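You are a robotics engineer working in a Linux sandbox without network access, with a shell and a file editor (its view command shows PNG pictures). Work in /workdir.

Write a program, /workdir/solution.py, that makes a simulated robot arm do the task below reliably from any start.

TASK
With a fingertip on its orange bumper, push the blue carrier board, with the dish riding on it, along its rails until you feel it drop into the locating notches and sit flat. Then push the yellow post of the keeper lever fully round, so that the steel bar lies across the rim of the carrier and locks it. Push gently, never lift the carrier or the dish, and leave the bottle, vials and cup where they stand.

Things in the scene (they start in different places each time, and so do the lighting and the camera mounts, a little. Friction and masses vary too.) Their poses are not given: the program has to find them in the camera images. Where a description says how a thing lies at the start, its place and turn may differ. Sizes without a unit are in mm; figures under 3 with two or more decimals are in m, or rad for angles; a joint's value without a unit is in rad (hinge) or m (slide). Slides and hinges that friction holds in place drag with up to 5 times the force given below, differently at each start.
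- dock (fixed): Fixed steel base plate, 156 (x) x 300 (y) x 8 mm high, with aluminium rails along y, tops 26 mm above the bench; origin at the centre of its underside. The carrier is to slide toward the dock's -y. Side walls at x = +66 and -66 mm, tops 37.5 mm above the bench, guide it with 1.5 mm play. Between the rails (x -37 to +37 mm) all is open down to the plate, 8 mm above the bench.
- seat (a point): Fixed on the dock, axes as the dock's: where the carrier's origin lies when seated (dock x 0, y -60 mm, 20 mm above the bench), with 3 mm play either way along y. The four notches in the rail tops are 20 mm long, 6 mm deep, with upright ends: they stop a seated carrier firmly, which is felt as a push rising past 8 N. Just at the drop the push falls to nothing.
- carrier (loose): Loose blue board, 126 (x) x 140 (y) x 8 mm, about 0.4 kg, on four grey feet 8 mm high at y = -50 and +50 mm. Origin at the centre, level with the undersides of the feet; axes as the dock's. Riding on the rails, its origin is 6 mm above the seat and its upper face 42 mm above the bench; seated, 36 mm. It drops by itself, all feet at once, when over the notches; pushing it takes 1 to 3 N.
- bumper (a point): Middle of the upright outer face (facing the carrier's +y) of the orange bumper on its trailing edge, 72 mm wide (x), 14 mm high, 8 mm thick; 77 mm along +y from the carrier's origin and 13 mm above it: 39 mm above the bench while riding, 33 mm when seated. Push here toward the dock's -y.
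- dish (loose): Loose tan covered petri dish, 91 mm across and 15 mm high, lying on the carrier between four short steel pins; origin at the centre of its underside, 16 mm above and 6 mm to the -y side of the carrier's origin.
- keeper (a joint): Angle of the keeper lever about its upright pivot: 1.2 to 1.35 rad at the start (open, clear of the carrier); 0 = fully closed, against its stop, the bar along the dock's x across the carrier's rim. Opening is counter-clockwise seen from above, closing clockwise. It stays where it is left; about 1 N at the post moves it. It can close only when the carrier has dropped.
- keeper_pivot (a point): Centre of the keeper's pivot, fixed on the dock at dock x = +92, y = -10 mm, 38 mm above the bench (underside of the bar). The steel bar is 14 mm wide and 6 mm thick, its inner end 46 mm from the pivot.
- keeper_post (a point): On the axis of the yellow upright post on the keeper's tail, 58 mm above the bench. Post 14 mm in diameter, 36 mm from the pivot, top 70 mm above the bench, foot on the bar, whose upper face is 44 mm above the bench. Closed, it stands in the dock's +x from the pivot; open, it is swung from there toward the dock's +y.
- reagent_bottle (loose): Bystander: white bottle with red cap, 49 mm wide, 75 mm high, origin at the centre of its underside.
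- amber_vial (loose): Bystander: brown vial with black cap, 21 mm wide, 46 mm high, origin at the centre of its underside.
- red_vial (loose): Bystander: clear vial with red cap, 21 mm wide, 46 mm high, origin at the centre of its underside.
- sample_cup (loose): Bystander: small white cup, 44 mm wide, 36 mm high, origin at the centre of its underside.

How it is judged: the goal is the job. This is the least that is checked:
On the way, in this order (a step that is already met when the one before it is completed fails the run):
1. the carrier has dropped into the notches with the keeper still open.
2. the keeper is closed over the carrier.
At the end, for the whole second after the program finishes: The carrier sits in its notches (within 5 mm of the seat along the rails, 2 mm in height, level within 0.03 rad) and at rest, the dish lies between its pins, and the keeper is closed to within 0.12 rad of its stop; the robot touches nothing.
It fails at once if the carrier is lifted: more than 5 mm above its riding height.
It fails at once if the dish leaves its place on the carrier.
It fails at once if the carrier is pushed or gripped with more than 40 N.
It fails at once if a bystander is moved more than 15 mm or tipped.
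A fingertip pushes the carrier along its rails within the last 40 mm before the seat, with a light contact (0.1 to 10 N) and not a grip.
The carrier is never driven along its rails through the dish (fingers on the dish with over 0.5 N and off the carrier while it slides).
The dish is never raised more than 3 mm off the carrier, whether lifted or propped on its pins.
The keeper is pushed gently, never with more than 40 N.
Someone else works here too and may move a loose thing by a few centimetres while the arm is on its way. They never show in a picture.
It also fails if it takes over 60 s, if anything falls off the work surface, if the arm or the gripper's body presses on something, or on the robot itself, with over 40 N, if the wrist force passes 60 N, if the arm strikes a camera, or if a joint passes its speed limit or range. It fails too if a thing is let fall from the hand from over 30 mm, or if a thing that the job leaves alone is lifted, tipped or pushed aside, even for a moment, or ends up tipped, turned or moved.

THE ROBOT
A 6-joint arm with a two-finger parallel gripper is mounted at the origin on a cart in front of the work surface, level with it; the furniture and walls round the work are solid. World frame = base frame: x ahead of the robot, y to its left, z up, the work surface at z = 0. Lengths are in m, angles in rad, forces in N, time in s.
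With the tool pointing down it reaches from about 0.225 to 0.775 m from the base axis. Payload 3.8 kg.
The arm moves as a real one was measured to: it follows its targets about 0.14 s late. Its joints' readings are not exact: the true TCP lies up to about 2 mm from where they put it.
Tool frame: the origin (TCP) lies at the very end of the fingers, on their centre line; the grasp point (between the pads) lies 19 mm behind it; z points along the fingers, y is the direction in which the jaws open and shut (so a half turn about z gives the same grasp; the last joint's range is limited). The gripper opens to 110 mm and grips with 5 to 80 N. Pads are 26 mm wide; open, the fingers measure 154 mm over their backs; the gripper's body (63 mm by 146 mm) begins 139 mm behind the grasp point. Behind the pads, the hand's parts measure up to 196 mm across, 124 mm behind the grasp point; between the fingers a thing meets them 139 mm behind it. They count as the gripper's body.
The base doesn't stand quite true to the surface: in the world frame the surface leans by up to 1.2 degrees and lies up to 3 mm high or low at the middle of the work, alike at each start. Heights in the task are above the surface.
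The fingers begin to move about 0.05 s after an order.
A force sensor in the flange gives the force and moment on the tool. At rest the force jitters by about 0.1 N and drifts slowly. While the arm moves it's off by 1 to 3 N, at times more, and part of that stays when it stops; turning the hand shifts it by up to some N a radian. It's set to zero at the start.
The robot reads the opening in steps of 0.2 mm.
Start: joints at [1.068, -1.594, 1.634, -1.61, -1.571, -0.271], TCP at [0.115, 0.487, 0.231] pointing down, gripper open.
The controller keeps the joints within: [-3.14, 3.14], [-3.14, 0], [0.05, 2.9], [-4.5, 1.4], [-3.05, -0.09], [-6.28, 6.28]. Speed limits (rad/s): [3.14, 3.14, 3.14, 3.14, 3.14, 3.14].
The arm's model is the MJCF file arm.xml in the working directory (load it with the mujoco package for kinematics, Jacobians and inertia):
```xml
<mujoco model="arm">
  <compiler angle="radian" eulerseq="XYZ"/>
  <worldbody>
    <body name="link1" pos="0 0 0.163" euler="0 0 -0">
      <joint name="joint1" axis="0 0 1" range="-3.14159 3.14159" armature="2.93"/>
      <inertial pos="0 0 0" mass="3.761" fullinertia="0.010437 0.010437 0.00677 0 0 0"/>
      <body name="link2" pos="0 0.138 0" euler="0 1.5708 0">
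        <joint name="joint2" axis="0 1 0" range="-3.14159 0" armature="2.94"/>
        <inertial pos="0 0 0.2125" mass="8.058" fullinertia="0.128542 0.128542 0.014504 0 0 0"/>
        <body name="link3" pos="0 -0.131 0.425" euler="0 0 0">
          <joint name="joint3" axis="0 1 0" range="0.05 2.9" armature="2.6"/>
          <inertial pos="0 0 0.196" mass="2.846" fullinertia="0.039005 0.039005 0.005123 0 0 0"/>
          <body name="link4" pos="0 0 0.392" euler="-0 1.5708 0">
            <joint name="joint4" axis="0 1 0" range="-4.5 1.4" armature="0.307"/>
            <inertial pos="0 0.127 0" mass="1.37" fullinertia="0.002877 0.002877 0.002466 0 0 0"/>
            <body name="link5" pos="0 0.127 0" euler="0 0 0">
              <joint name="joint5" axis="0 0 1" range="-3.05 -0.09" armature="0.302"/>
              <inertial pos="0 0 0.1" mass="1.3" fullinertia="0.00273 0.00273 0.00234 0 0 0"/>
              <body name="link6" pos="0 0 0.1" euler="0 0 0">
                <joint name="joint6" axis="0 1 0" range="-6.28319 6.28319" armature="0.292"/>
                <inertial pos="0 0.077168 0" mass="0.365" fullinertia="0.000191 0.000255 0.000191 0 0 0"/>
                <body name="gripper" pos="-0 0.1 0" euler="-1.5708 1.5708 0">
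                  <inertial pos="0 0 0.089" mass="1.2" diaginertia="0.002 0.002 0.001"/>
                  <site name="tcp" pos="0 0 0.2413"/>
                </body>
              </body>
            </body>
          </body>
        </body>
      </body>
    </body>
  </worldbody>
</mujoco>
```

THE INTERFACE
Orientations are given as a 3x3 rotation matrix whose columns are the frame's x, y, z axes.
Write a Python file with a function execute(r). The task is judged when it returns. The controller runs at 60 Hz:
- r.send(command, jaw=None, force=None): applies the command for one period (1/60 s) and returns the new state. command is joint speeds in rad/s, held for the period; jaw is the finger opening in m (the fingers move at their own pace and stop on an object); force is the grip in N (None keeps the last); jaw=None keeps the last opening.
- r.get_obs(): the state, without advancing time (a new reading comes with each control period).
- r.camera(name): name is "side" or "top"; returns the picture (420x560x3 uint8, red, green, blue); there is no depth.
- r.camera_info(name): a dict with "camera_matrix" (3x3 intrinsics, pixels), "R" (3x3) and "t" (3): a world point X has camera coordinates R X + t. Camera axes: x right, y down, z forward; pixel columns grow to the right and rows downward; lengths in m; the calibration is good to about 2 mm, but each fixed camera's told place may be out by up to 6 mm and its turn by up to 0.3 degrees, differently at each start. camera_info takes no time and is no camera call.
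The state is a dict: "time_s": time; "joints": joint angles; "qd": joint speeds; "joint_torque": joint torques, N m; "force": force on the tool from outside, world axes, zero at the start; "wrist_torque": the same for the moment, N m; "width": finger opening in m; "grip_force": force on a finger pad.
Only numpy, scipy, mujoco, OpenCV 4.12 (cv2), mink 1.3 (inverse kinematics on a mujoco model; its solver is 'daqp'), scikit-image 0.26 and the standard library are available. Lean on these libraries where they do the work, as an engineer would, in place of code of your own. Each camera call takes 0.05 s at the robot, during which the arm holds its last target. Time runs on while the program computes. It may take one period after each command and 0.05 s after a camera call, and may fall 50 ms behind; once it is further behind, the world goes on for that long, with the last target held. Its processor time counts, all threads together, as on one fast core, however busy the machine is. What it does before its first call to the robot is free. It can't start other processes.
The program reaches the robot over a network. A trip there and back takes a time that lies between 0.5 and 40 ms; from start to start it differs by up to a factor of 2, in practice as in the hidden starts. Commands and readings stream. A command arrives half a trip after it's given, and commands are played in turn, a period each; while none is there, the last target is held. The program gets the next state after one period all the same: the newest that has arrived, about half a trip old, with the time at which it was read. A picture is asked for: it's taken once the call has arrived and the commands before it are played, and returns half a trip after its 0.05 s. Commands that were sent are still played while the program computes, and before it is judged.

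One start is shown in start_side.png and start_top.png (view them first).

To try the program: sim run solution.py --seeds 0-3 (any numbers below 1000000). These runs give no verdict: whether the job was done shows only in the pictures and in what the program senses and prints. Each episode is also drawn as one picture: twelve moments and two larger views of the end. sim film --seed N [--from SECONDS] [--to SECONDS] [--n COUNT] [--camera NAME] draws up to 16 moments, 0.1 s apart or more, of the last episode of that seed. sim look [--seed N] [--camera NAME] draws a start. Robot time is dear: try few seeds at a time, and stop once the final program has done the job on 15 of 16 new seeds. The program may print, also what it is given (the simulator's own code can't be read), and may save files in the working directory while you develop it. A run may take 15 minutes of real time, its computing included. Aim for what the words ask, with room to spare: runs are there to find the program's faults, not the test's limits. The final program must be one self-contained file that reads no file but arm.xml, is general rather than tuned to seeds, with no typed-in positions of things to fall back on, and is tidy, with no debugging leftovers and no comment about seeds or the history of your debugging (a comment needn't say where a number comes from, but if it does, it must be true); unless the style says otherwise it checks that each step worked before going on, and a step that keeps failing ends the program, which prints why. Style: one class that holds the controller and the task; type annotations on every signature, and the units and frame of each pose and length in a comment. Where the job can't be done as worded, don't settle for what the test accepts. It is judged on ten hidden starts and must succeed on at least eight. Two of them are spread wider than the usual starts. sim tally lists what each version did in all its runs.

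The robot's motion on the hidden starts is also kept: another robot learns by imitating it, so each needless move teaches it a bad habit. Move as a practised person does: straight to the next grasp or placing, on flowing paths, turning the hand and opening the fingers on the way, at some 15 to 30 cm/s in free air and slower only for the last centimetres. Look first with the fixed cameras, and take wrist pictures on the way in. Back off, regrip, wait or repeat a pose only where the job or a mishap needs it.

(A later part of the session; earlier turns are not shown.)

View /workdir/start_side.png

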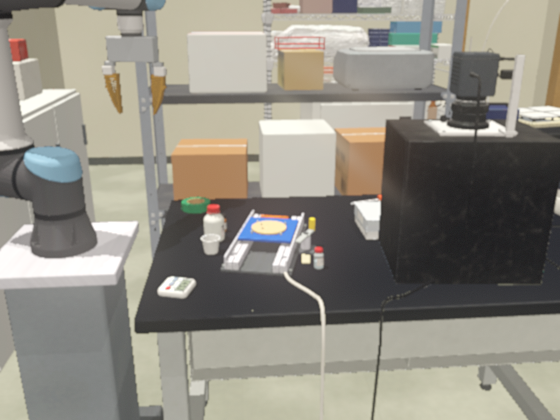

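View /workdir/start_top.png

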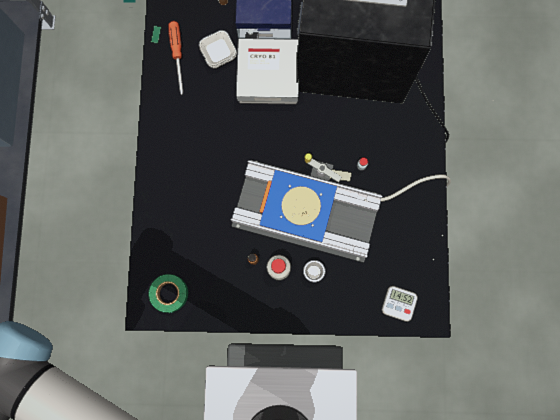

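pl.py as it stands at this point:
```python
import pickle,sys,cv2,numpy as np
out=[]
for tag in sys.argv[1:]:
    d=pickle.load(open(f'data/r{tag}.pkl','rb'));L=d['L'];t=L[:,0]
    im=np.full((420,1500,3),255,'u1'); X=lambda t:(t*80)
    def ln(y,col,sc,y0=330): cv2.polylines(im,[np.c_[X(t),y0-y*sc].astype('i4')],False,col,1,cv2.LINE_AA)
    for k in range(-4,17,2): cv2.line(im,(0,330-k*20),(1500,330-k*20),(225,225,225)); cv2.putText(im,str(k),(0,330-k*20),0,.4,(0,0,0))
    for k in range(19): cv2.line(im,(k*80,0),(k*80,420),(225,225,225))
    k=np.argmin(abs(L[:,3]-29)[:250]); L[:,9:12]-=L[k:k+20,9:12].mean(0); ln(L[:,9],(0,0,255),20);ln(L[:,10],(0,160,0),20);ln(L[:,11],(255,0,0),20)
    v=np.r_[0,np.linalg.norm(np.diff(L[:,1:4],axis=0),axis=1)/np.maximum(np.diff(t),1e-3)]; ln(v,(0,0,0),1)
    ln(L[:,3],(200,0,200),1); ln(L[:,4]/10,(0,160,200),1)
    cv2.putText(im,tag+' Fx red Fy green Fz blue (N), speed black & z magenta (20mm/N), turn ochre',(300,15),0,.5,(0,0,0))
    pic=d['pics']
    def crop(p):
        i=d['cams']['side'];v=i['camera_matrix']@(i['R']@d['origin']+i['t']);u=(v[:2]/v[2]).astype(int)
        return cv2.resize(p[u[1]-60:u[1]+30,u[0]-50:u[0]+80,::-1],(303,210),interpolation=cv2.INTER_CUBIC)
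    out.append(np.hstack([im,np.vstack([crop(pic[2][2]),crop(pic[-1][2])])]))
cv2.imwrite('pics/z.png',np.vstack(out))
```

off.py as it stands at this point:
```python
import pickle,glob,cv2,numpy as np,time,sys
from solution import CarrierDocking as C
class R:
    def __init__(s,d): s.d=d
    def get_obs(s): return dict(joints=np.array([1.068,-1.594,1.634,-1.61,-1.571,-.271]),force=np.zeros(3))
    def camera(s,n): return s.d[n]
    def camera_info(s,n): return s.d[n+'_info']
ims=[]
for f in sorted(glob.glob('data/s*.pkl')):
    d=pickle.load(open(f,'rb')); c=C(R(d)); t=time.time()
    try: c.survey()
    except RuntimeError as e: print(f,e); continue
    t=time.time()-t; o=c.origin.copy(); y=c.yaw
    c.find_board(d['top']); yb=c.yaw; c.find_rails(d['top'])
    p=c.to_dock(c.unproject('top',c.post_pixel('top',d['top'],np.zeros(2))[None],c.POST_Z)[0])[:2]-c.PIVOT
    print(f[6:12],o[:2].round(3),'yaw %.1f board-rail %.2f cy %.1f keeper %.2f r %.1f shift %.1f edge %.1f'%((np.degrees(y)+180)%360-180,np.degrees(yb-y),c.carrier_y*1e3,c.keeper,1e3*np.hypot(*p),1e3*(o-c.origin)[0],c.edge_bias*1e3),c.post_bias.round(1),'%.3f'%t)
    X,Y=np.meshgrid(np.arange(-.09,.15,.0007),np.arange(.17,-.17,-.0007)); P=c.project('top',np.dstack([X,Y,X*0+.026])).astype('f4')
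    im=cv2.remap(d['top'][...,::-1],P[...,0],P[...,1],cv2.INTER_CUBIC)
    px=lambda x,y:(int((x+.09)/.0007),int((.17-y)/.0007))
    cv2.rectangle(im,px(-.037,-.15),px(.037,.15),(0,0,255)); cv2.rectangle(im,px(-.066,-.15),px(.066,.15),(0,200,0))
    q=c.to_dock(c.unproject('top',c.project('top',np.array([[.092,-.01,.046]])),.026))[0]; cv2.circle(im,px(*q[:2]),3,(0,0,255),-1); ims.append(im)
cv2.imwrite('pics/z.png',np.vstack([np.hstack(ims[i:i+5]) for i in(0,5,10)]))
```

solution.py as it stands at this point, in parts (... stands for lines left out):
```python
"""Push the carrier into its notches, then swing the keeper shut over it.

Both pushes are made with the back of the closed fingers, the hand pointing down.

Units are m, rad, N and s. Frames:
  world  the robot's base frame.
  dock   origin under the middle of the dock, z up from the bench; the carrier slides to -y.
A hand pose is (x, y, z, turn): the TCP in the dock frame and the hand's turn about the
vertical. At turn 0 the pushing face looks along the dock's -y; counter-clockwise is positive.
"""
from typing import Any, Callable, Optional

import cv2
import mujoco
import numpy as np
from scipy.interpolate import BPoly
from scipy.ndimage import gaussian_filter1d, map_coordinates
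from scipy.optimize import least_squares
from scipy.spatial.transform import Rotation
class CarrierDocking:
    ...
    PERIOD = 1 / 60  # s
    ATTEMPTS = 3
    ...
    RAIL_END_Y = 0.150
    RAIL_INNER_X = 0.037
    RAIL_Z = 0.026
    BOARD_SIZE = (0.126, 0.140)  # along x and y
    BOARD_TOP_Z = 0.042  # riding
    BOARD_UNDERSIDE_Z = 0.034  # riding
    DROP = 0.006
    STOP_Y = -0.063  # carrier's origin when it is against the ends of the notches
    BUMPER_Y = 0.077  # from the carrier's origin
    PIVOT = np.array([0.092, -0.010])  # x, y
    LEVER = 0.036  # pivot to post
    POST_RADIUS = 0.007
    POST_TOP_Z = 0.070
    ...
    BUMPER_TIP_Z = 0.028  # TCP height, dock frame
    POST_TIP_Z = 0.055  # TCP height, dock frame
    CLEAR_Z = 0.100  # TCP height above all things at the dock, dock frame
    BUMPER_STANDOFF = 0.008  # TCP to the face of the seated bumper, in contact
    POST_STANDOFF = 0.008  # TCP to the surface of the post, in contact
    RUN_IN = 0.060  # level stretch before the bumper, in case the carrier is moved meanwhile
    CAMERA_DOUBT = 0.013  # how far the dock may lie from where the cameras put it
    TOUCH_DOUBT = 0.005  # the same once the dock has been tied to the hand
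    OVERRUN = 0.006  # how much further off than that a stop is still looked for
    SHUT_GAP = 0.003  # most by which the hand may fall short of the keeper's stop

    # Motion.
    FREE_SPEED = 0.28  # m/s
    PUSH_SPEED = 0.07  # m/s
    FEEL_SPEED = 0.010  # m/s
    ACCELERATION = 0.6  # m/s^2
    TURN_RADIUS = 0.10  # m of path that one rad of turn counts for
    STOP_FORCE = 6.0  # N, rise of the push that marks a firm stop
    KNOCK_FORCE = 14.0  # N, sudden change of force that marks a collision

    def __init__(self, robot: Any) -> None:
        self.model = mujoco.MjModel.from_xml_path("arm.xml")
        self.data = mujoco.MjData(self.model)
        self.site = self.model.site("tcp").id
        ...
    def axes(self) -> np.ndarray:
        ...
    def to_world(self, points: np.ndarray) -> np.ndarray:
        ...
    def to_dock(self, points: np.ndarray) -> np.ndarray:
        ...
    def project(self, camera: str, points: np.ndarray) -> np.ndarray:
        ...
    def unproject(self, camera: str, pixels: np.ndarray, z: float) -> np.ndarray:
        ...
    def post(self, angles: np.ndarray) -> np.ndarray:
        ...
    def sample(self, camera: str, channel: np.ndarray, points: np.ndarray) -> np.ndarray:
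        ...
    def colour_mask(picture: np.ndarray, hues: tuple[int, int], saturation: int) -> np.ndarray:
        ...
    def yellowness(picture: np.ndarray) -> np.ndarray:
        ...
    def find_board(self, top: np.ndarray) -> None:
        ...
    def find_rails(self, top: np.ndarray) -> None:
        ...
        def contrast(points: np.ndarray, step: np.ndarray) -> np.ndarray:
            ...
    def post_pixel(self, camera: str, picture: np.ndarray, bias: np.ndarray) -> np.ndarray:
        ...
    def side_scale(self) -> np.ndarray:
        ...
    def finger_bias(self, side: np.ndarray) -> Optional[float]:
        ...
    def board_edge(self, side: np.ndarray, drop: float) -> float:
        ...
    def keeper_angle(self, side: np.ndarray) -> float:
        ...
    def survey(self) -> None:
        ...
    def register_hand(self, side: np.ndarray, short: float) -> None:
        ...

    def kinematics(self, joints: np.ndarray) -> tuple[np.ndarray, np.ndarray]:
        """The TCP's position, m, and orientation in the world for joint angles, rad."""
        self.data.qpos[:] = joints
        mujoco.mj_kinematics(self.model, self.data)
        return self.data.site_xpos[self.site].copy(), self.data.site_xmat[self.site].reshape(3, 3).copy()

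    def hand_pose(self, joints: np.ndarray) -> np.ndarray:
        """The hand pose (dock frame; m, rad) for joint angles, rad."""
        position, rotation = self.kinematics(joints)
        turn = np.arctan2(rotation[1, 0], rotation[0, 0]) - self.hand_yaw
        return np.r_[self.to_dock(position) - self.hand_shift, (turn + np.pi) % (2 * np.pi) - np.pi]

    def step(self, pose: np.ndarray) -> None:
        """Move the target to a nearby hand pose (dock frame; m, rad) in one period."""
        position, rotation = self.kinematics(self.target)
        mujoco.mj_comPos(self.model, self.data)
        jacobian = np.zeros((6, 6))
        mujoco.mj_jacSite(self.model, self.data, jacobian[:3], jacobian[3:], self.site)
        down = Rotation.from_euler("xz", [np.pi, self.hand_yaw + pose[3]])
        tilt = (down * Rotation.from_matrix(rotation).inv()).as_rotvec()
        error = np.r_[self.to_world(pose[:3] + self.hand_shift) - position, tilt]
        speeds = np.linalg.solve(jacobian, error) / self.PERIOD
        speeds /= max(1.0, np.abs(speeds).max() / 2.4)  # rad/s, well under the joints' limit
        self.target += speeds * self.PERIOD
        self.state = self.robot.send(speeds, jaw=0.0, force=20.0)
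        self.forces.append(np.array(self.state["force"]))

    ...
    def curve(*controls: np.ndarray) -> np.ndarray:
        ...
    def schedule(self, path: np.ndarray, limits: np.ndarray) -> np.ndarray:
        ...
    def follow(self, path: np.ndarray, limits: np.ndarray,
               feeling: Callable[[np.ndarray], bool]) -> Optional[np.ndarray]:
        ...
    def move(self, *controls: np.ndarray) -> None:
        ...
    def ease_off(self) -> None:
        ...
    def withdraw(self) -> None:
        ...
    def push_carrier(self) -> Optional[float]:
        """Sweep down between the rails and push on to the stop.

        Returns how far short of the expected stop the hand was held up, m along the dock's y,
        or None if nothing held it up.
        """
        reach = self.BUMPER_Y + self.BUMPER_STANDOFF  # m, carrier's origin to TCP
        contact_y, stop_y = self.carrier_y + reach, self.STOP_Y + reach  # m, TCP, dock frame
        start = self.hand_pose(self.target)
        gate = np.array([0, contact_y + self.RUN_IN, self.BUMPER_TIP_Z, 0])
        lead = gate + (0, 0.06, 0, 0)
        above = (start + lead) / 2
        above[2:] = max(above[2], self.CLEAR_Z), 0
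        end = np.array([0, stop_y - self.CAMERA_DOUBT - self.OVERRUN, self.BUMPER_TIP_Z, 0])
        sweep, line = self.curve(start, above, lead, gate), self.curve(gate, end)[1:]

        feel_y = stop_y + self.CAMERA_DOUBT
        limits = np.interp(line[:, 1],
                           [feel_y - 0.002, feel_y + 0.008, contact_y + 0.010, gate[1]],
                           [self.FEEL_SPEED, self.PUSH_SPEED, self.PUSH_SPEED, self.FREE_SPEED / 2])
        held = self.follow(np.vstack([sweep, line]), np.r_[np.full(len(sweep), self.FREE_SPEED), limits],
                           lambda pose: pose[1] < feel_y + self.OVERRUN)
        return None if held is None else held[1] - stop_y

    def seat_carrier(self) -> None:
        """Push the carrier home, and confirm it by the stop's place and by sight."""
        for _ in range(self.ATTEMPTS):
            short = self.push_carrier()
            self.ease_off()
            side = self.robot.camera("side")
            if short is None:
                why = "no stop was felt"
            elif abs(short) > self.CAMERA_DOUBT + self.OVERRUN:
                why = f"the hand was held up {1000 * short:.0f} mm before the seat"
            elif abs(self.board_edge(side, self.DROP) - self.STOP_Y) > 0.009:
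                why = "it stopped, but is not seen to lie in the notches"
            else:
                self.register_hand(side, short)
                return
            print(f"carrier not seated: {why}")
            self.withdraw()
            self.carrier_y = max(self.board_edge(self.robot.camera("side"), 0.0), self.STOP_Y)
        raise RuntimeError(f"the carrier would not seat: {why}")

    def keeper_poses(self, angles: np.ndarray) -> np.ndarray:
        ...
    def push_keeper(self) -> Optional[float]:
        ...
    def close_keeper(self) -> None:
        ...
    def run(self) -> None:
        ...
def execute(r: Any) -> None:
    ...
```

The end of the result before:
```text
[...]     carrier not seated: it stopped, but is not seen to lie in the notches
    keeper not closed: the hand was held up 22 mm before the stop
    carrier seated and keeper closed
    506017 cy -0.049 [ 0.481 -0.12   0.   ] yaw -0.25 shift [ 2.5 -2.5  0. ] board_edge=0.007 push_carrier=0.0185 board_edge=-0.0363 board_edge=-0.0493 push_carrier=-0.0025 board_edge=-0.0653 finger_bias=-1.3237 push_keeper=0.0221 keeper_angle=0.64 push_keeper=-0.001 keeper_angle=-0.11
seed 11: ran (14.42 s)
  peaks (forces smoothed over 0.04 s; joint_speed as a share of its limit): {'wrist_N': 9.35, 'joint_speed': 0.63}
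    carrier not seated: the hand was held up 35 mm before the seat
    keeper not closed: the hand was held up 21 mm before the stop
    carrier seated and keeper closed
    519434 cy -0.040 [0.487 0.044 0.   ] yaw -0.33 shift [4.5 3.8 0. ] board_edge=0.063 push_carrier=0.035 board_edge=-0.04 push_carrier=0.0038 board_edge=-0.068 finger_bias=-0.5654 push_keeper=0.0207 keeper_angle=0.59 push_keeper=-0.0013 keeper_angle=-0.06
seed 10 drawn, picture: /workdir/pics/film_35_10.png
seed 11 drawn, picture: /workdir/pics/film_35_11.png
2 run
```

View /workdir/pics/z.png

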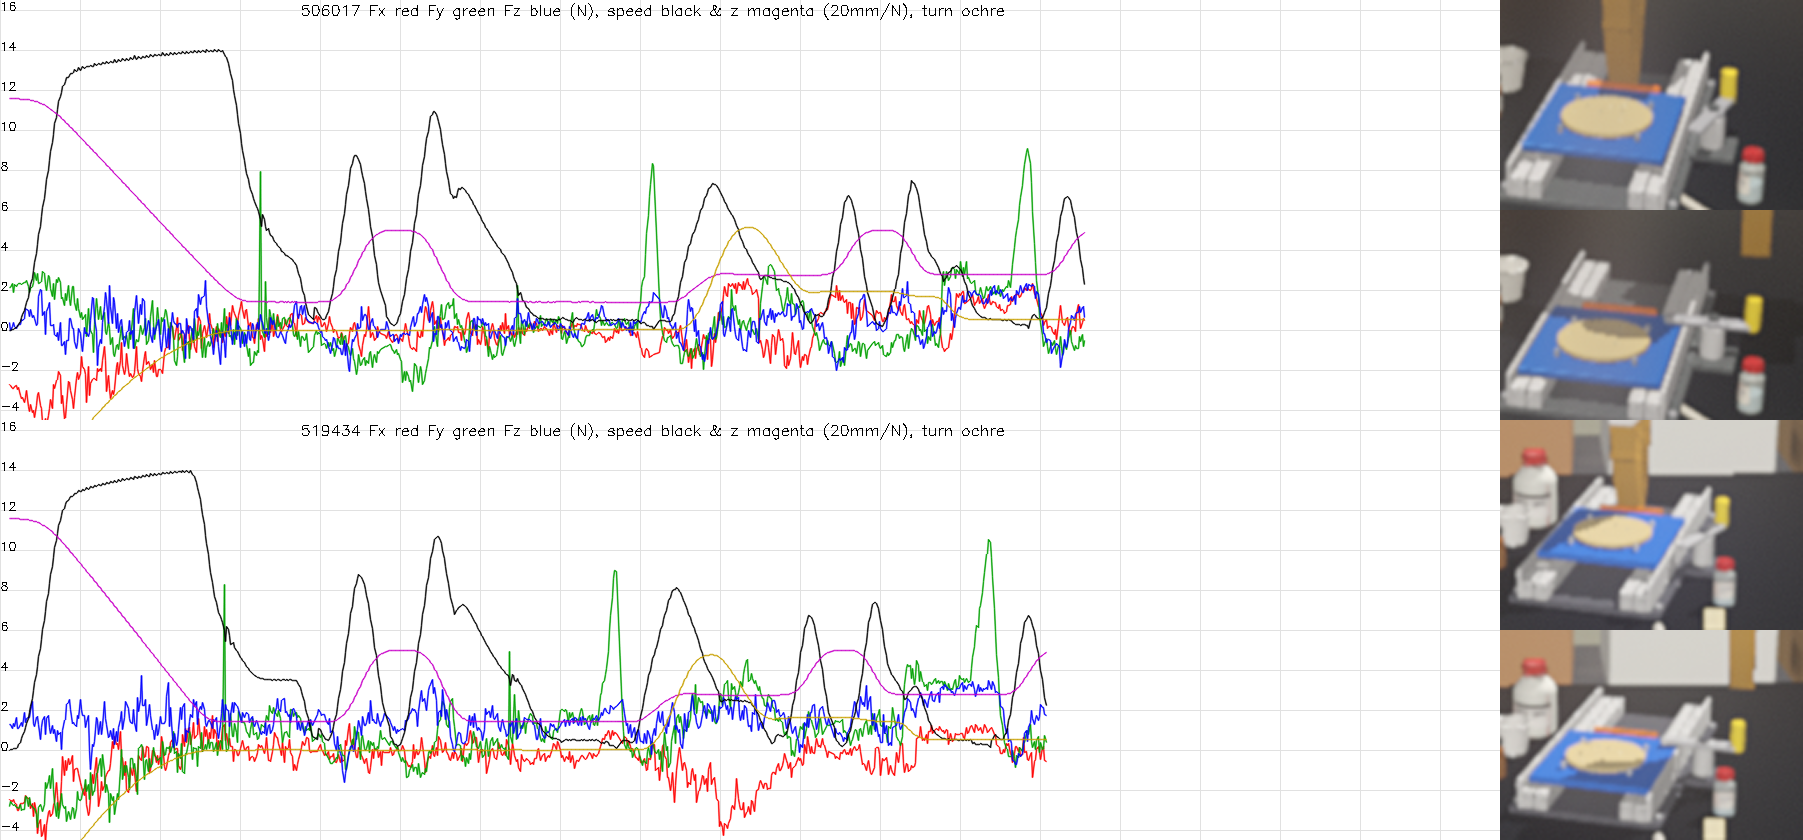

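```bash
cd /workdir; python - <<'E'
s=open('solution.py').read()
def rep(a,b):
    global s
    assert a in s,a
    s=s.replace(a,b)
rep('''    RUN_IN =''','''    CONTACT_HEIGHT = 0.014  # of either contact above the TCP; the hand leans about this point
    RUN_IN =''')
rep('''    STOP_FORCE =''','''    LEAN_REACH = (0.63, 0.73)  # m, world x over which the hand goes from upright to fully leant
    LEAN = 0.25  # rad
    STOP_FORCE =''')
i=s.index('    def hand_pose'); j=s.index('        speeds = np.linalg.solve')
s=s[:i]+'''    def lean(self, contact: np.ndarray) -> Rotation:
        """The hand's lean for a contact point (world, m): far out, its body keeps back from things behind."""
        return Rotation.from_euler("y", -np.interp(contact[0], self.LEAN_REACH, (0, self.LEAN)))

    def hand_pose(self, joints: np.ndarray) -> np.ndarray:
        """The hand pose (dock frame; m, rad) for joint angles, rad."""
        position, rotation = self.kinematics(joints)
        contact = position - self.CONTACT_HEIGHT * rotation[:, 2]
        tool_x = self.lean(contact).inv().apply(rotation[:, 0])
        turn = (np.arctan2(tool_x[1], tool_x[0]) - self.hand_yaw + np.pi) % (2 * np.pi) - np.pi
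        return np.r_[self.to_dock(contact) - self.hand_shift - (0, 0, self.CONTACT_HEIGHT), turn]

    def step(self, pose: np.ndarray) -> None:
        """Move the target to a nearby hand pose (dock frame; m, rad) in one period."""
        contact = self.to_world(pose[:3] + self.hand_shift + (0, 0, self.CONTACT_HEIGHT))
        wanted = self.lean(contact) * Rotation.from_euler("xz", [np.pi, self.hand_yaw + pose[3]])
        position, rotation = self.kinematics(self.target)
        mujoco.mj_comPos(self.model, self.data)
        jacobian = np.zeros((6, 6))
        mujoco.mj_jacSite(self.model, self.data, jacobian[:3], jacobian[3:], self.site)
        error = np.r_[contact + wanted.apply([0, 0, self.CONTACT_HEIGHT]) - position,
                      (wanted * Rotation.from_matrix(rotation).inv()).as_rotvec()]
'''+s[j:]
rep('''A hand pose is (x, y, z, turn): the TCP in the dock frame and the hand's turn about the
vertical. At turn 0 the pushing face looks along the dock's -y; counter-clockwise is positive.''','''A hand pose is (x, y, z, turn): the upright hand's TCP in the dock frame and its turn about the
vertical. At turn 0 the pushing face looks along the dock's -y; counter-clockwise is positive.
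At long reach the controller adds a lean toward the base, about the point of contact.''')
rep('''        limits = np.interp(line[:, 1],
                           [feel_y - 0.002, feel_y + 0.008, contact_y + 0.010, gate[1]],
                           [self.FEEL_SPEED, self.PUSH_SPEED, self.PUSH_SPEED, self.FREE_SPEED / 2])
''','''        limits = np.minimum(
            np.interp(line[:, 1], [contact_y + 0.010, gate[1]], [self.PUSH_SPEED, self.FREE_SPEED / 2]),
            np.interp(line[:, 1], [feel_y - 0.002, feel_y + 0.020], [self.FEEL_SPEED, self.FREE_SPEED / 2]))
''')
rep('elif abs(self.board_edge(side, self.DROP) - self.STOP_Y) > 0.009:','elif self.board_edge(side, self.DROP) > self.STOP_Y + 0.007:')
open('solution.py','w').write(s)
E
sed -i 's/t\*80/t*120/; s/range(19): cv2.line(im,(k\*80,0),(k\*80,420)/range(13): cv2.line(im,(k*120,0),(k*120,420)/' pl.py
cat solution.py tail.py > dev.py; sim run dev.py --seeds 12-13 | grep -v printed; python pl.py 509625 496270; sim film --seed 13 --from 5.5 --to 10 --n 12 --camera side
```

View /workdir/pics/z.png

```text
seed 12: ran (10.97 s)
  peaks (forces smoothed over 0.04 s; joint_speed as a share of its limit): {'wrist_N': 7.62, 'joint_speed': 0.63}
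    carrier seated and keeper closed
    509625 cy 0.003 [ 0.574 -0.014  0.   ] yaw -0.23 shift [ 4.4 -2.8  0. ] board_edge=-0.001 push_carrier=-0.0028 board_edge=-0.0646 finger_bias=-3.0028 push_keeper=-0.0006 keeper_angle=-0.11
seed 13: ran (11.62 s)
  peaks (forces smoothed over 0.04 s; joint_speed as a share of its limit): {'wrist_N': 7.92, 'joint_speed': 0.65}
    carrier seated and keeper closed
    496270 cy 0.046 [ 0.573 -0.063  0.   ] yaw -0.17 shift [-0.6 -2.5  0. ] board_edge=0.046 push_carrier=-0.0025 board_edge=-0.0667 finger_bias=-0.833 push_keeper=-0.0008 keeper_angle=-0.23
seed 12 drawn, picture: /workdir/pics/film_37_12.png
seed 13 drawn, picture: /workdir/pics/film_37_13.png
2 run
picture: /workdir/pics/part_0_13.png
```

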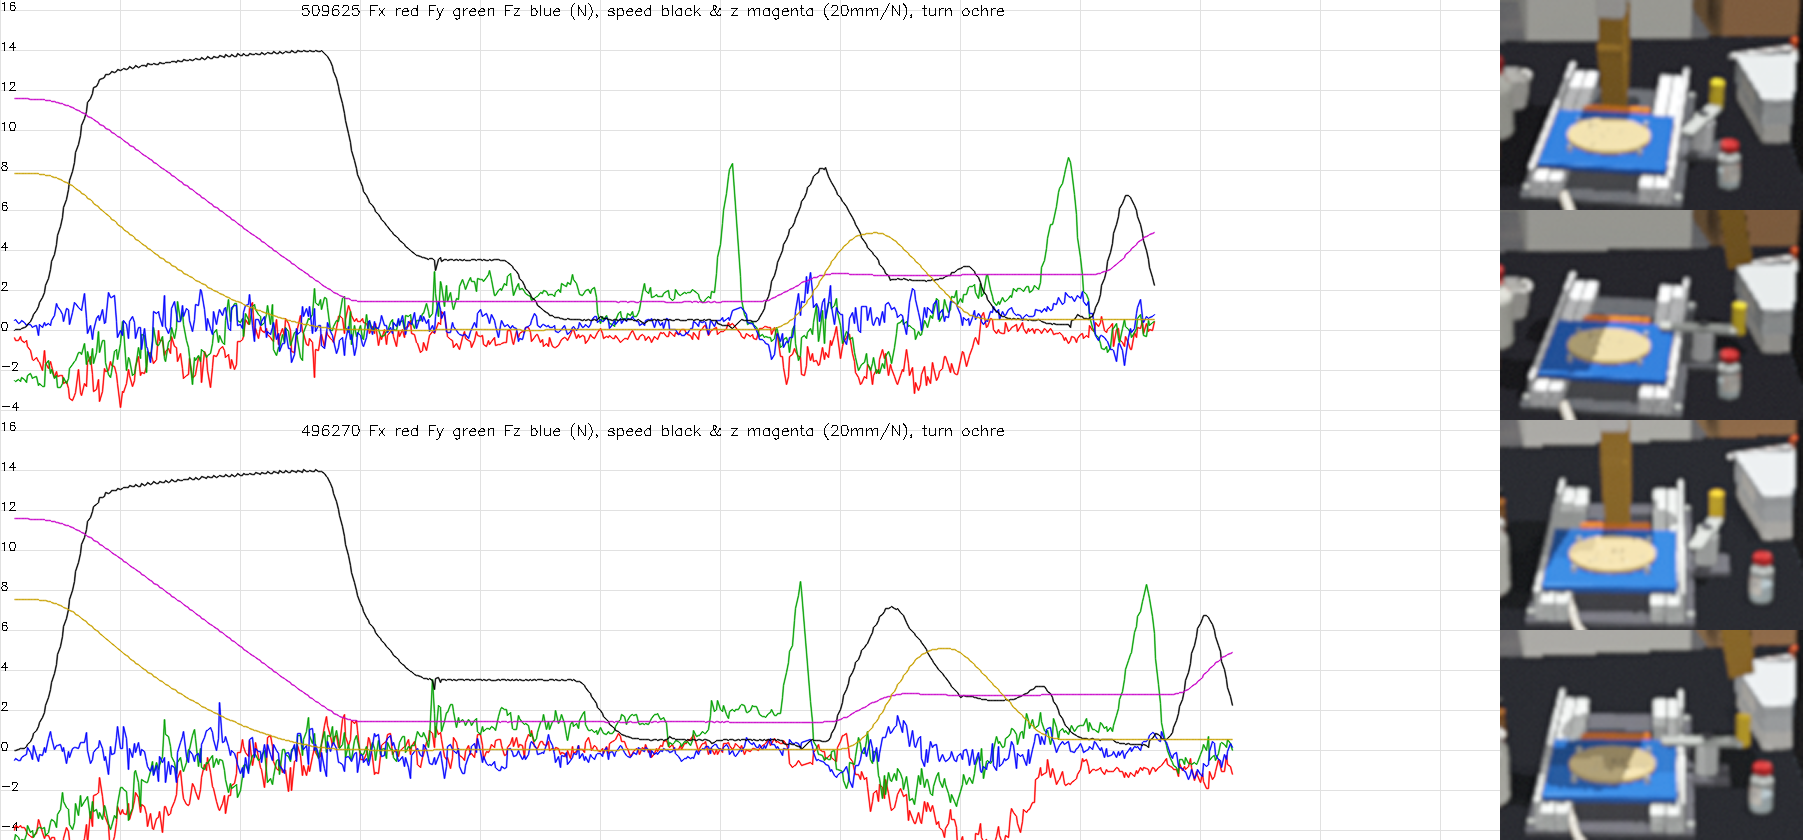

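View /workdir/pics/part_0_13.png

```bash
cd /workdir; cat > st.py <<'E'
exec(open('off.py').read().split('ims=[]')[0])
for name,g,b in(('dark',(.55,.55,.55),0),('bright',(1.25,1.25,1.25),0),('warm',(1.1,1,.85),0),('cool',(.88,1,1.12),0),('glare',(1,1,1),25)):
    worst=np.zeros(3);bad=[]
    for f in sorted(glob.glob('data/s*.pkl')):
        d=pickle.load(open(f,'rb'));a=C(R(d));a.survey()
        e=dict(d)
        for k in('top','side'): e[k]=np.clip(d[k]*np.array(g)+b,0,255).astype('u1')
        c=C(R(e))
        try: c.survey()
        except RuntimeError as x: bad.append(str(x)); continue
        worst=np.maximum(worst,[np.linalg.norm(a.origin-c.origin)*1e3,abs(np.sin(a.yaw-c.yaw)),abs(a.keeper-c.keeper)])
    print(name,worst.round(3),bad)
E
python st.py; cat solution.py; awk 'length>110' solution.py
```

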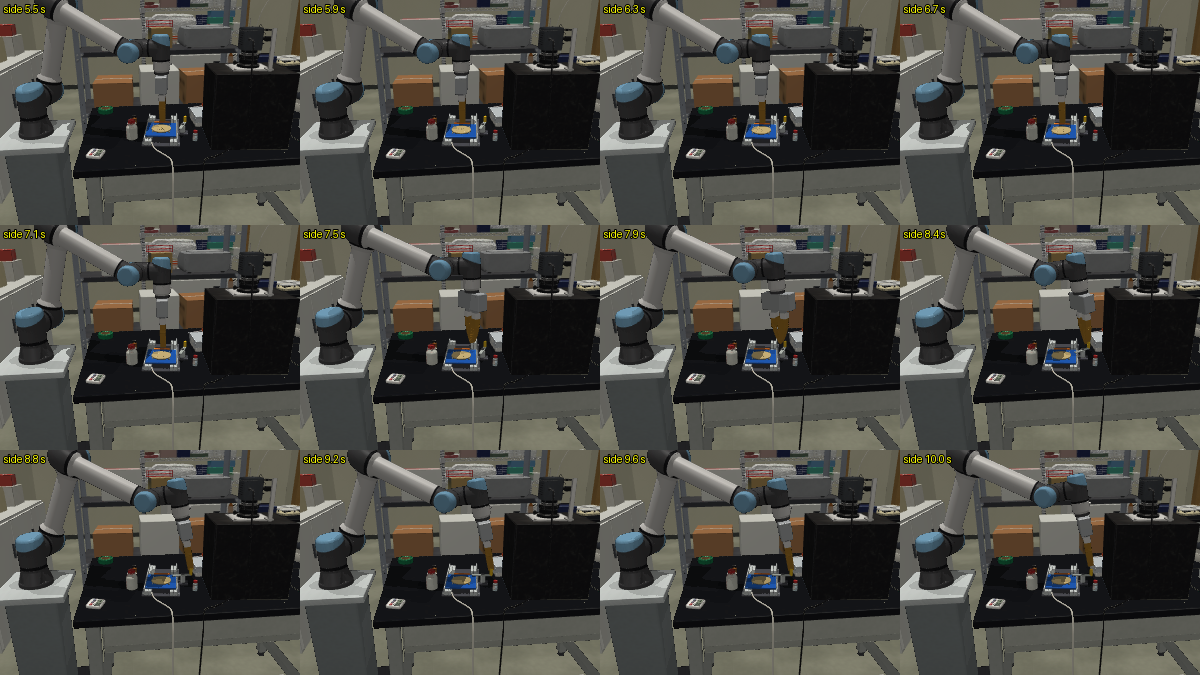

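```text
dark [0.115 0.    0.004] []
bright [0.447 0.001 0.016] []
warm [0.365 0.    0.011] []
cool [0.289 0.    0.017] []
glare [0.262 0.001 0.011] []
"""Push the carrier into its notches, then swing the keeper shut over it.

Both pushes are made with the back of the closed fingers, the hand pointing down.

Units are m, rad, N and s. Frames:
  world  the robot's base frame.
  dock   origin under the middle of the dock, z up from the bench; the carrier slides to -y.
A hand pose is (x, y, z, turn): the upright hand's TCP in the dock frame and its turn about the
vertical. At turn 0 the pushing face looks along the dock's -y; counter-clockwise is positive.
At long reach the controller adds a lean toward the base, about the point of contact.
"""
from typing import Any, Callable, Optional

import cv2
import mujoco
import numpy as np
from scipy.interpolate import BPoly
from scipy.ndimage import gaussian_filter1d, map_coordinates
from scipy.optimize import least_squares
from scipy.spatial.transform import Rotation


class CarrierDocking:
    """The arm's controller, the perception and the task."""

    PERIOD = 1 / 60  # s
    ATTEMPTS = 3

    # The dock and the carrier: m, dock frame.
    RAIL_END_Y = 0.150
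    RAIL_INNER_X = 0.037
    RAIL_Z = 0.026
    BOARD_SIZE = (0.126, 0.140)  # along x and y
    BOARD_TOP_Z = 0.042  # riding
    BOARD_UNDERSIDE_Z = 0.034  # riding
    DROP = 0.006
    STOP_Y = -0.063  # carrier's origin when it is against the ends of the notches
    BUMPER_Y = 0.077  # from the carrier's origin
    PIVOT = np.array([0.092, -0.010])  # x, y
    LEVER = 0.036  # pivot to post
    POST_RADIUS = 0.007
    POST_TOP_Z = 0.070

    # The hand: m. The fingers taper, so they meet a thing at its upper edge.
    BUMPER_TIP_Z = 0.028  # TCP height, dock frame
    POST_TIP_Z = 0.055  # TCP height, dock frame
    CLEAR_Z = 0.100  # TCP height above all things at the dock, dock frame
    BUMPER_STANDOFF = 0.008  # TCP to the face of the seated bumper, in contact
    POST_STANDOFF = 0.008  # TCP to the surface of the post, in contact
    CONTACT_HEIGHT = 0.014  # of either contact above the TCP; the hand leans about this point
    RUN_IN = 0.060  # level stretch before the bumper, in case the carrier is moved meanwhile
    CAMERA_DOUBT = 0.013  # how far the dock may lie from where the cameras put it
    TOUCH_DOUBT = 0.005  # the same once the dock has been tied to the hand
    OVERRUN = 0.006  # how much further off than that a stop is still looked for
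    SHUT_GAP = 0.003  # most by which the hand may fall short of the keeper's stop

    # Motion.
    FREE_SPEED = 0.28  # m/s
    PUSH_SPEED = 0.07  # m/s
    FEEL_SPEED = 0.010  # m/s
    ACCELERATION = 0.6  # m/s^2
    TURN_RADIUS = 0.10  # m of path that one rad of turn counts for
    LEAN_REACH = (0.63, 0.73)  # m, world x over which the hand goes from upright to fully leant
    LEAN = 0.25  # rad
    STOP_FORCE = 6.0  # N, rise of the push that marks a firm stop
    KNOCK_FORCE = 14.0  # N, sudden change of force that marks a collision

    def __init__(self, robot: Any) -> None:
        self.model = mujoco.MjModel.from_xml_path("arm.xml")
        self.data = mujoco.MjData(self.model)
        self.site = self.model.site("tcp").id
        self.robot = robot
        self.state = robot.get_obs()
        self.target = np.array(self.state["joints"])  # rad, joint targets sent so far
        self.forces = [np.array(self.state["force"])]  # N, world axes, one per period
        self.cameras = {name: robot.camera_info(name) for name in ("top", "side")}
        self.origin = np.zeros(3)  # m, the dock's origin in the world
        self.yaw = 0.0  # rad, the dock's turn about the world's z
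        self.hand_yaw = 0.0  # rad, world heading of the tool's x axis at turn 0
        self.carrier_y = 0.0  # m, carrier's origin, dock frame
        self.keeper = 0.0  # rad, keeper's angle
        self.hand_shift = np.zeros(3)  # m, dock axes: the dock for the hand minus the dock as seen
        self.post_bias = np.zeros(2)  # pixels, side camera: post as seen minus as projected
        self.edge_bias = 0.0  # m along the dock's y, side camera: carrier as seen minus as known

    # ------------------------------------------------------------------ geometry

    def axes(self) -> np.ndarray:
        """The dock's axes in the world, as columns."""
        return Rotation.from_euler("z", self.yaw).as_matrix()

    def to_world(self, points: np.ndarray) -> np.ndarray:
        """Dock points (..., 3) in the world, m."""
        return points @ self.axes().T + self.origin

    def to_dock(self, points: np.ndarray) -> np.ndarray:
        """World points (..., 3) in the dock frame, m."""
        return (points - self.origin) @ self.axes()

    def project(self, camera: str, points: np.ndarray) -> np.ndarray:
        """Pixels (column, row) of dock points (..., 3), m."""
        info = self.cameras[camera]
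        seen = (self.to_world(points) @ info["R"].T + info["t"]) @ info["camera_matrix"].T
        return seen[..., :2] / seen[..., 2:]

    def unproject(self, camera: str, pixels: np.ndarray, z: float) -> np.ndarray:
        """World points (n, 3), m, where the rays of pixels (n, 2) reach the height z, m."""
        info = self.cameras[camera]
        centre = -info["R"].T @ info["t"]
        rays = np.c_[pixels, np.ones(len(pixels))] @ np.linalg.inv(info["camera_matrix"]).T
        rays = rays @ info["R"]
        return centre + rays * (z - centre[2]) / rays[:, 2:]

    def post(self, angles: np.ndarray) -> np.ndarray:
        """The middle of the post's top (n, 3), m, dock frame, for keeper angles (n), rad."""
        xy = self.PIVOT + self.LEVER * np.c_[np.cos(angles), np.sin(angles)]
        return np.c_[xy, np.full(len(xy), self.POST_TOP_Z)]

    # ---------------------------------------------------------------- perception

    def sample(self, camera: str, channel: np.ndarray, points: np.ndarray) -> np.ndarray:
        """Values of a one-channel picture at dock points (..., 3), m."""
        pixels = self.project(camera, points)
        return map_coordinates(channel, [pixels[..., 1], pixels[..., 0]], order=1, mode="nearest")

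    @staticmethod
    def colour_mask(picture: np.ndarray, hues: tuple[int, int], saturation: int) -> np.ndarray:
        """Pixels in a range of OpenCV hues (0 to 180) with at least this saturation."""
        hsv = cv2.cvtColor(picture, cv2.COLOR_RGB2HSV)
        return cv2.inRange(hsv, (hues[0], saturation, 60), (hues[1], 255, 255))

    @staticmethod
    def yellowness(picture: np.ndarray) -> np.ndarray:
        """By how much both red and green exceed blue in each pixel."""
        return np.minimum(picture[..., 0], picture[..., 1]).astype(np.float32) - picture[..., 2]

    def find_board(self, top: np.ndarray) -> None:
        """Put the dock frame on the carrier: the blue rectangle with an orange edge."""
        blue = self.colour_mask(top, (98, 120), 90)
        outlines, _ = cv2.findContours(blue, cv2.RETR_EXTERNAL, cv2.CHAIN_APPROX_NONE)
        boxes = []
        for outline in outlines:
            if len(outline) > 100:
                points = self.unproject("top", outline[:, 0], self.BOARD_TOP_Z)
                boxes.append(cv2.minAreaRect(points[:, :2].astype(np.float32)))
        misfits = [np.abs(np.sort(size) - self.BOARD_SIZE).max() for _, size, _ in boxes]
        if min(misfits, default=np.inf) > 0.015:
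            raise RuntimeError("the blue carrier is not in the top picture")
        centre, _, degrees = boxes[int(np.argmin(misfits))]
        self.origin = np.array([*centre, 0.0])

        orange = self.colour_mask(top, (3, 28), 85)
        bumper = np.array([(x, self.BUMPER_Y - inset, self.BOARD_TOP_Z)
                           for x in np.linspace(-0.03, 0.03, 7) for inset in (0.002, 0.004, 0.006)])
        for quarter in range(4):
            self.yaw = np.radians(degrees) + quarter * np.pi / 2
            if np.mean(self.sample("top", orange, bumper) > 0) > 0.4:
                return
        raise RuntimeError("the orange bumper is not in the top picture")

    def find_rails(self, top: np.ndarray) -> None:
        """Move the dock frame from the carrier to the dock by fitting the bright rails."""
        white = top.min(axis=2).astype(np.float32)
        board = self.origin.copy()  # m, world
        lanes = np.array([-0.060, -0.052, -0.044, 0.044, 0.052, 0.060])  # m, dock x on the rails

        def contrast(points: np.ndarray, step: np.ndarray) -> np.ndarray:
            """How much darker it gets across dock points (..., 3) along a step (..., 3), m."""
            return self.sample("top", white, points - step) - self.sample("top", white, points + step)

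        ends = np.array([(x, side * self.RAIL_END_Y, self.RAIL_Z) for side in (-1, 1) for x in lanes])
        end_normals = np.sign(ends) * (0, 1, 0)
        shifts = np.outer(np.arange(-0.10, 0.08, 0.001), (0, 1, 0))
        scores = contrast(ends + shifts[:, None], 0.004 * end_normals).mean(axis=1)
        if scores.max() < 40:
            raise RuntimeError("the ends of the rails are not in the top picture")
        self.origin = self.to_world(shifts[np.argmax(scores)])

        along = np.arange(-0.144, 0.145, 0.004)
        along = along[np.abs(along - self.to_dock(board)[1]) > self.BUMPER_Y + 0.005]
        sides = np.array([(side * self.RAIL_INNER_X, y, self.RAIL_Z) for side in (-1, 1) for y in along])
        points = np.vstack([ends, sides])
        normals = np.vstack([end_normals, np.sign(sides) * (-1, 0, 0)])
        reach = np.arange(-0.006, 0.0061, 0.00025)
        for _ in range(2):
            steps = contrast(points + reach[:, None, None] * normals, 0.002 * normals)
            offsets = reach[np.argmax(steps, axis=0)]
            effect = np.c_[normals[:, :2], np.cross(points, normals)[:, 2]]
            dx, dy, dyaw = least_squares(lambda move: effect @ move - offsets, np.zeros(3),
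                                         loss="soft_l1", f_scale=0.0005).x
            self.origin = self.to_world(np.array([dx, dy, 0.0]))
            self.yaw += dyaw
        self.carrier_y = self.to_dock(board)[1]

    def post_pixel(self, camera: str, picture: np.ndarray, bias: np.ndarray) -> np.ndarray:
        """Upper rim (column, row) of the yellowest blob near the keeper's arc shifted by bias, pixels."""
        arc = self.project(camera, self.post(np.linspace(0, 1.5, 16))) + bias
        near = cv2.polylines(np.zeros(picture.shape[:2], np.uint8), [arc.round().astype(np.int32)],
                             False, 1, thickness=28)
        orange = cv2.subtract(picture[..., 0], picture[..., 1])  # marks the fingers and the bumper
        yellow = cv2.blur((self.yellowness(picture) - orange) * near, (3, 3))
        peak = np.unravel_index(np.argmax(yellow), yellow.shape)
        if yellow[peak] < 20:
            raise RuntimeError(f"the yellow post is not in the {camera} picture")
        level = yellow[peak] / 2
        _, labels, _, middles = cv2.connectedComponentsWithStats((yellow > level).astype(np.uint8))
        column, row = middles[labels[peak]]
        rows = np.arange(row, row - 12, -0.05)
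        upward = map_coordinates(yellow, [rows, np.full(len(rows), column)], order=1)
        return np.array([column, rows[np.argmax(upward < level)]])

    def side_scale(self) -> np.ndarray:
        """Columns by which the post moves in the side picture per m along the dock's x and y."""
        nudged = self.post(np.array([self.keeper])) + 0.001 * np.array([(0, 0, 0), (1, 0, 0), (0, 1, 0)])
        columns = self.project("side", nudged)[:, 0]
        return (columns[1:] - columns[0]) / 0.001

    def finger_bias(self, side: np.ndarray) -> Optional[float]:
        """Columns by which the side picture shows the fingers off their known place; None if unseen."""
        tip = self.to_dock(self.kinematics(self.state["joints"])[0])
        xs = np.arange(-0.04, 0.04, 0.0005)
        grid = tip + np.array([[(x, 0, z) for z in (0.03, 0.04, 0.05)] for x in xs])
        profile = self.sample("side", self.yellowness(side), grid).mean(axis=1)
        inside = profile > (profile.max() + np.percentile(profile, 30)) / 2
        if not 0.018 < np.ptp(xs[inside]) < 0.045:
            return None
        columns = self.project("side", np.array([grid[inside, 1].mean(axis=0), tip + (0, 0, 0.04)]))[:, 0]
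        return columns[0] - columns[1]

    def board_edge(self, side: np.ndarray, drop: float) -> float:
        """The carrier's y, m, dock frame, from its leading lower edge, if it has dropped by drop, m."""
        red, blue = side[..., 0].astype(np.float32), side[..., 2].astype(np.float32)
        blueness = (blue - red) / (blue + red + 40)  # a ratio, so that the arm's shadow matters little
        ys = np.arange(-0.14, 0.15, 0.001)
        edge = np.array([(x, -self.BOARD_SIZE[1] / 2, self.BOARD_UNDERSIDE_Z - drop)
                         for x in np.linspace(-0.03, 0.03, 13)])
        profile = self.sample("side", blueness, edge + np.outer(ys, (0, 1, 0))[:, None]).mean(axis=1)
        if profile.max() < 0.15:
            raise RuntimeError("the blue carrier is not in the side picture")
        return ys[np.argmax(profile > (profile.max() + np.median(profile[:15])) / 2)] - self.edge_bias

    def keeper_angle(self, side: np.ndarray) -> float:
        """The keeper's angle, rad, from a side picture."""
        angles = np.arange(-0.3, 1.6, 0.01)
        seen = self.post_pixel("side", side, self.post_bias) - self.post_bias
        misses = self.project("side", self.post(angles)) - seen
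        return angles[np.argmin(np.linalg.norm(misses, axis=1))]

    def survey(self) -> None:
        """Find the dock, the carrier and the keeper before the arm hides them from above."""
        top, side = self.robot.camera("top"), self.robot.camera("side")
        self.find_board(top)
        self.find_rails(top)
        rim = self.unproject("top", self.post_pixel("top", top, np.zeros(2))[None], self.POST_TOP_Z)[0]
        arm = self.to_dock(rim + self.POST_RADIUS * self.cameras["top"]["R"][1])[:2] - self.PIVOT
        if abs(np.linalg.norm(arm) - self.LEVER) > 0.008:
            raise RuntimeError("the yellow post does not fit the dock")
        self.keeper = np.arctan2(arm[1], arm[0])

        # The cameras are about equally wrong across the side view, so meet half way.
        pixel, post = self.post_pixel("side", side, np.zeros(2)), self.post(np.array([self.keeper]))[0]
        scale = self.side_scale()
        gap = (pixel - self.project("side", post))[0] * scale / (scale @ scale)  # m, dock x and y
        self.origin = self.to_world(np.r_[gap / 2, 0])

        # Later side pictures are read relative to this one, which cancels that camera's error.
        self.post_bias = pixel - self.project("side", post)
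        self.edge_bias = self.board_edge(side, 0.0) - self.carrier_y

        tool_x = self.kinematics(self.target)[1][:, 0]
        half_turns = np.round((np.arctan2(tool_x[1], tool_x[0]) - self.yaw) / np.pi)
        self.hand_yaw = self.yaw + half_turns * np.pi

    def register_hand(self, side: np.ndarray, short: float) -> None:
        """Tie the dock to the hand: along y by where the stop was felt (short, m), along x by sight."""
        self.hand_shift[1] = short
        bias = self.finger_bias(side)
        if bias is not None:
            per_x, per_y = self.side_scale()
            shift = (self.post_bias[0] - bias - per_y * short) / per_x
            self.hand_shift[0] = np.clip(shift, -self.CAMERA_DOUBT, self.CAMERA_DOUBT)

    # ---------------------------------------------------------------- controller

    def kinematics(self, joints: np.ndarray) -> tuple[np.ndarray, np.ndarray]:
        """The TCP's position, m, and orientation in the world for joint angles, rad."""
        self.data.qpos[:] = joints
        mujoco.mj_kinematics(self.model, self.data)
        return self.data.site_xpos[self.site].copy(), self.data.site_xmat[self.site].reshape(3, 3).copy()

    def lean(self, contact: np.ndarray) -> Rotation:
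        """The hand's lean for a contact point (world, m): far out, its body keeps back from things behind."""
        return Rotation.from_euler("y", -np.interp(contact[0], self.LEAN_REACH, (0, self.LEAN)))

    def hand_pose(self, joints: np.ndarray) -> np.ndarray:
        """The hand pose (dock frame; m, rad) for joint angles, rad."""
        position, rotation = self.kinematics(joints)
        contact = position - self.CONTACT_HEIGHT * rotation[:, 2]
        tool_x = self.lean(contact).inv().apply(rotation[:, 0])
        turn = (np.arctan2(tool_x[1], tool_x[0]) - self.hand_yaw + np.pi) % (2 * np.pi) - np.pi
        return np.r_[self.to_dock(contact) - self.hand_shift - (0, 0, self.CONTACT_HEIGHT), turn]

    def step(self, pose: np.ndarray) -> None:
        """Move the target to a nearby hand pose (dock frame; m, rad) in one period."""
        contact = self.to_world(pose[:3] + self.hand_shift + (0, 0, self.CONTACT_HEIGHT))
        wanted = self.lean(contact) * Rotation.from_euler("xz", [np.pi, self.hand_yaw + pose[3]])
        position, rotation = self.kinematics(self.target)
        mujoco.mj_comPos(self.model, self.data)
        jacobian = np.zeros((6, 6))
        mujoco.mj_jacSite(self.model, self.data, jacobian[:3], jacobian[3:], self.site)
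        error = np.r_[contact + wanted.apply([0, 0, self.CONTACT_HEIGHT]) - position,
                      (wanted * Rotation.from_matrix(rotation).inv()).as_rotvec()]
        speeds = np.linalg.solve(jacobian, error) / self.PERIOD
        speeds /= max(1.0, np.abs(speeds).max() / 2.4)  # rad/s, well under the joints' limit
        self.target += speeds * self.PERIOD
        self.state = self.robot.send(speeds, jaw=0.0, force=20.0)
        self.forces.append(np.array(self.state["force"]))

    @staticmethod
    def curve(*controls: np.ndarray) -> np.ndarray:
        """Hand poses (n, 4) along the Bezier curve with these control poses (dock frame; m, rad)."""
        return BPoly(np.array(controls)[:, None], [0, 1])(np.linspace(0, 1, 200))

    def schedule(self, path: np.ndarray, limits: np.ndarray) -> np.ndarray:
        """One hand pose per period along a path (n, 4), rest to rest, under speed limits (n), m/s."""
        steps = np.diff(path, axis=0) * (1, 1, 1, self.TURN_RADIUS)
        gaps = np.linalg.norm(steps, axis=1) + 1e-9
        length = np.r_[0, np.cumsum(gaps)]
        bends = np.linalg.norm(np.diff(steps / gaps[:, None], axis=0), axis=1) + 1e-9
        radii = gaussian_filter1d(gaps[1:], 10) / gaussian_filter1d(bends, 10)
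        limits = np.r_[0, np.minimum(limits[1:-1], np.sqrt(2 * self.ACCELERATION * radii)), 0]
        room = 2 * self.ACCELERATION * np.abs(length[:, None] - length)
        speeds = np.sqrt((limits ** 2 + room).min(axis=1))
        times = np.r_[0, np.cumsum(2 * gaps / (speeds[1:] + speeds[:-1]))]
        ticks = np.arange(-3, times[-1] / self.PERIOD + 5) * self.PERIOD
        poses = np.column_stack([np.interp(ticks, times, column) for column in path.T])
        return gaussian_filter1d(poses, 2, axis=0, mode="nearest")

    def follow(self, path: np.ndarray, limits: np.ndarray,
               feeling: Callable[[np.ndarray], bool]) -> Optional[np.ndarray]:
        """Follow a path until it meets resistance; the hand pose there (dock frame; m, rad), or None.

        Wherever feeling(pose) holds, a rise of the push along the dock's -y ends the move;
        elsewhere only a knock does. The sensor's zero wanders, so both tests use changes.
        """
        lowest = np.inf  # N
        for target in self.schedule(path, limits):
            self.step(target)
            pose = self.hand_pose(self.state["joints"])
            force = np.mean(self.forces[-2:], axis=0)
            if np.linalg.norm(force - np.mean(self.forces[-16:][:4], axis=0)) > self.KNOCK_FORCE:
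                return pose
            if feeling(pose):
                along = self.axes()[:, 1]
                lowest = min(lowest, np.mean(self.forces[-6:], axis=0) @ along)
                if force @ along - lowest > self.STOP_FORCE:
                    return pose
        return None

    def move(self, *controls: np.ndarray) -> None:
        """Move through free air along a curve from the target, with these control poses (dock frame)."""
        path = self.curve(self.hand_pose(self.target), *controls)
        for target in self.schedule(path, np.full(len(path), self.FREE_SPEED)):
            self.step(target)

    def ease_off(self) -> None:
        """Take the load off at once: the target runs ahead of the arm, so draw it back behind it."""
        pose = self.hand_pose(self.state["joints"])
        pose[:2] -= 0.002 * np.array([np.sin(pose[3]), -np.cos(pose[3])])
        for target in np.linspace(self.hand_pose(self.target), pose, 4)[1:]:
            self.step(target)

    def withdraw(self) -> None:
        """Back away from what was pushed and rise clear of the dock."""
        pose = self.hand_pose(self.target)
        back = np.array([-np.sin(pose[3]), np.cos(pose[3]), 0, 0])
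        up = np.array([0, 0, max(self.CLEAR_Z - pose[2], 0.0), 0])
        self.move(pose + 0.010 * back + 0.2 * up, pose + 0.015 * back + up)

    # ---------------------------------------------------------------------- task

    def push_carrier(self) -> Optional[float]:
        """Sweep down between the rails and push on to the stop.

        Returns how far short of the expected stop the hand was held up, m along the dock's y,
        or None if nothing held it up.
        """
        reach = self.BUMPER_Y + self.BUMPER_STANDOFF  # m, carrier's origin to TCP
        contact_y, stop_y = self.carrier_y + reach, self.STOP_Y + reach  # m, TCP, dock frame
        start = self.hand_pose(self.target)
        gate = np.array([0, contact_y + self.RUN_IN, self.BUMPER_TIP_Z, 0])
        lead = gate + (0, 0.06, 0, 0)
        above = (start + lead) / 2
        above[2:] = max(above[2], self.CLEAR_Z), 0
        end = np.array([0, stop_y - self.CAMERA_DOUBT - self.OVERRUN, self.BUMPER_TIP_Z, 0])
        sweep, line = self.curve(start, above, lead, gate), self.curve(gate, end)[1:]

        feel_y = stop_y + self.CAMERA_DOUBT
        limits = np.minimum(
            np.interp(line[:, 1], [contact_y + 0.010, gate[1]], [self.PUSH_SPEED, self.FREE_SPEED / 2]),
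            np.interp(line[:, 1], [feel_y - 0.002, feel_y + 0.020], [self.FEEL_SPEED, self.FREE_SPEED / 2]))
        held = self.follow(np.vstack([sweep, line]), np.r_[np.full(len(sweep), self.FREE_SPEED), limits],
                           lambda pose: pose[1] < feel_y + self.OVERRUN)
        return None if held is None else held[1] - stop_y

    def seat_carrier(self) -> None:
        """Push the carrier home, and confirm it by the stop's place and by sight."""
        for _ in range(self.ATTEMPTS):
            short = self.push_carrier()
            self.ease_off()
            side = self.robot.camera("side")
            if short is None:
                why = "no stop was felt"
            elif abs(short) > self.CAMERA_DOUBT + self.OVERRUN:
                why = f"the hand was held up {1000 * short:.0f} mm before the seat"
            elif self.board_edge(side, self.DROP) > self.STOP_Y + 0.007:
                why = "it stopped, but is not seen to lie in the notches"
            else:
                self.register_hand(side, short)
                return
            print(f"carrier not seated: {why}")
            self.withdraw()
            self.carrier_y = max(self.board_edge(self.robot.camera("side"), 0.0), self.STOP_Y)
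        raise RuntimeError(f"the carrier would not seat: {why}")

    def keeper_poses(self, angles: np.ndarray) -> np.ndarray:
        """Hand poses (n, 4; dock frame; m, rad) that touch the post at keeper angles (n), rad.

        The face turns with the lever, but is done turning before the stop, since turning
        shifts the force reading. Below 0 the hand goes straight on along -y.
        """
        share = np.clip((angles - 0.25) / 1.25, 0, 1)
        turns = 0.1 + share ** 2 * (3 - 2 * share)
        xy = self.post(np.maximum(angles, 0))[:, :2] + np.outer(np.minimum(angles, 0), (0, self.LEVER))
        xy -= (self.POST_RADIUS + self.POST_STANDOFF) * np.c_[np.sin(turns), -np.cos(turns)]
        return np.c_[xy, np.full(len(xy), self.POST_TIP_Z), turns]

    def push_keeper(self) -> Optional[float]:
        """Go over the side wall to behind the post and push it round to its stop.

        Returns how far short of the expected stop the hand was held up, m along the dock's y,
        or None if nothing held it up.
        """
        angles = np.linspace(self.keeper, -(self.TOUCH_DOUBT + self.OVERRUN) / self.LEVER, 200)
        arc = self.keeper_poses(angles)
        start = self.hand_pose(self.target)
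        heading = np.array([np.sin(self.keeper), -np.cos(self.keeper), 0, 0])
        gate = arc[0] - (self.TOUCH_DOUBT + self.OVERRUN) * heading
        lead = gate - 0.015 * heading
        lifted, above = start + (0, 0.010, 0, 0), lead.copy()
        lifted[2] = above[2] = max(start[2], self.POST_TIP_Z + 0.005)
        hop, line = self.curve(start, lifted, above, lead, gate), self.curve(gate, arc[0])[1:-1:10]

        limits = np.interp(angles * self.LEVER, [self.TOUCH_DOUBT - 0.001, self.TOUCH_DOUBT + 0.010],
                           [self.FEEL_SPEED, 2 * self.PUSH_SPEED])
        limits = np.r_[np.full(len(hop), self.FREE_SPEED), np.full(len(line), self.PUSH_SPEED), limits]
        stop = self.keeper_poses(np.zeros(1))[0]
        held = self.follow(np.vstack([hop, line, arc]), limits,
                           lambda pose: pose[2] < self.POST_TIP_Z + 0.003 and abs(pose[0] - stop[0]) < 0.005
                           and pose[1] < stop[1] + self.TOUCH_DOUBT + 0.002)
        return None if held is None else held[1] - stop[1]

    def close_keeper(self) -> None:
        """Push the keeper shut, and confirm it by the stop's place and by sight."""
        for _ in range(self.ATTEMPTS):
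            short = self.push_keeper()
            self.ease_off()
            self.withdraw()
            self.keeper = self.keeper_angle(self.robot.camera("side"))
            if short is None:
                why = "no stop was felt"
            elif short > self.SHUT_GAP:
                why = f"the hand was held up {1000 * short:.0f} mm before the stop"
            elif self.keeper > 0.25:  # the side view tells the angle only roughly
                why = f"it is seen to stand at {self.keeper:.2f} rad"
            else:
                return
            print(f"keeper not closed: {why}")
            self.keeper = max(self.keeper, 0.2)
        raise RuntimeError(f"the keeper would not close: {why}")

    def run(self) -> None:
        """Do the job, or say why not."""
        try:
            self.survey()
            self.seat_carrier()
            self.close_keeper()
        except RuntimeError as failure:
            print(f"stopped: {failure}")
        else:
            print("carrier seated and keeper closed")


def execute(r: Any) -> None:
    CarrierDocking(r).run()
```

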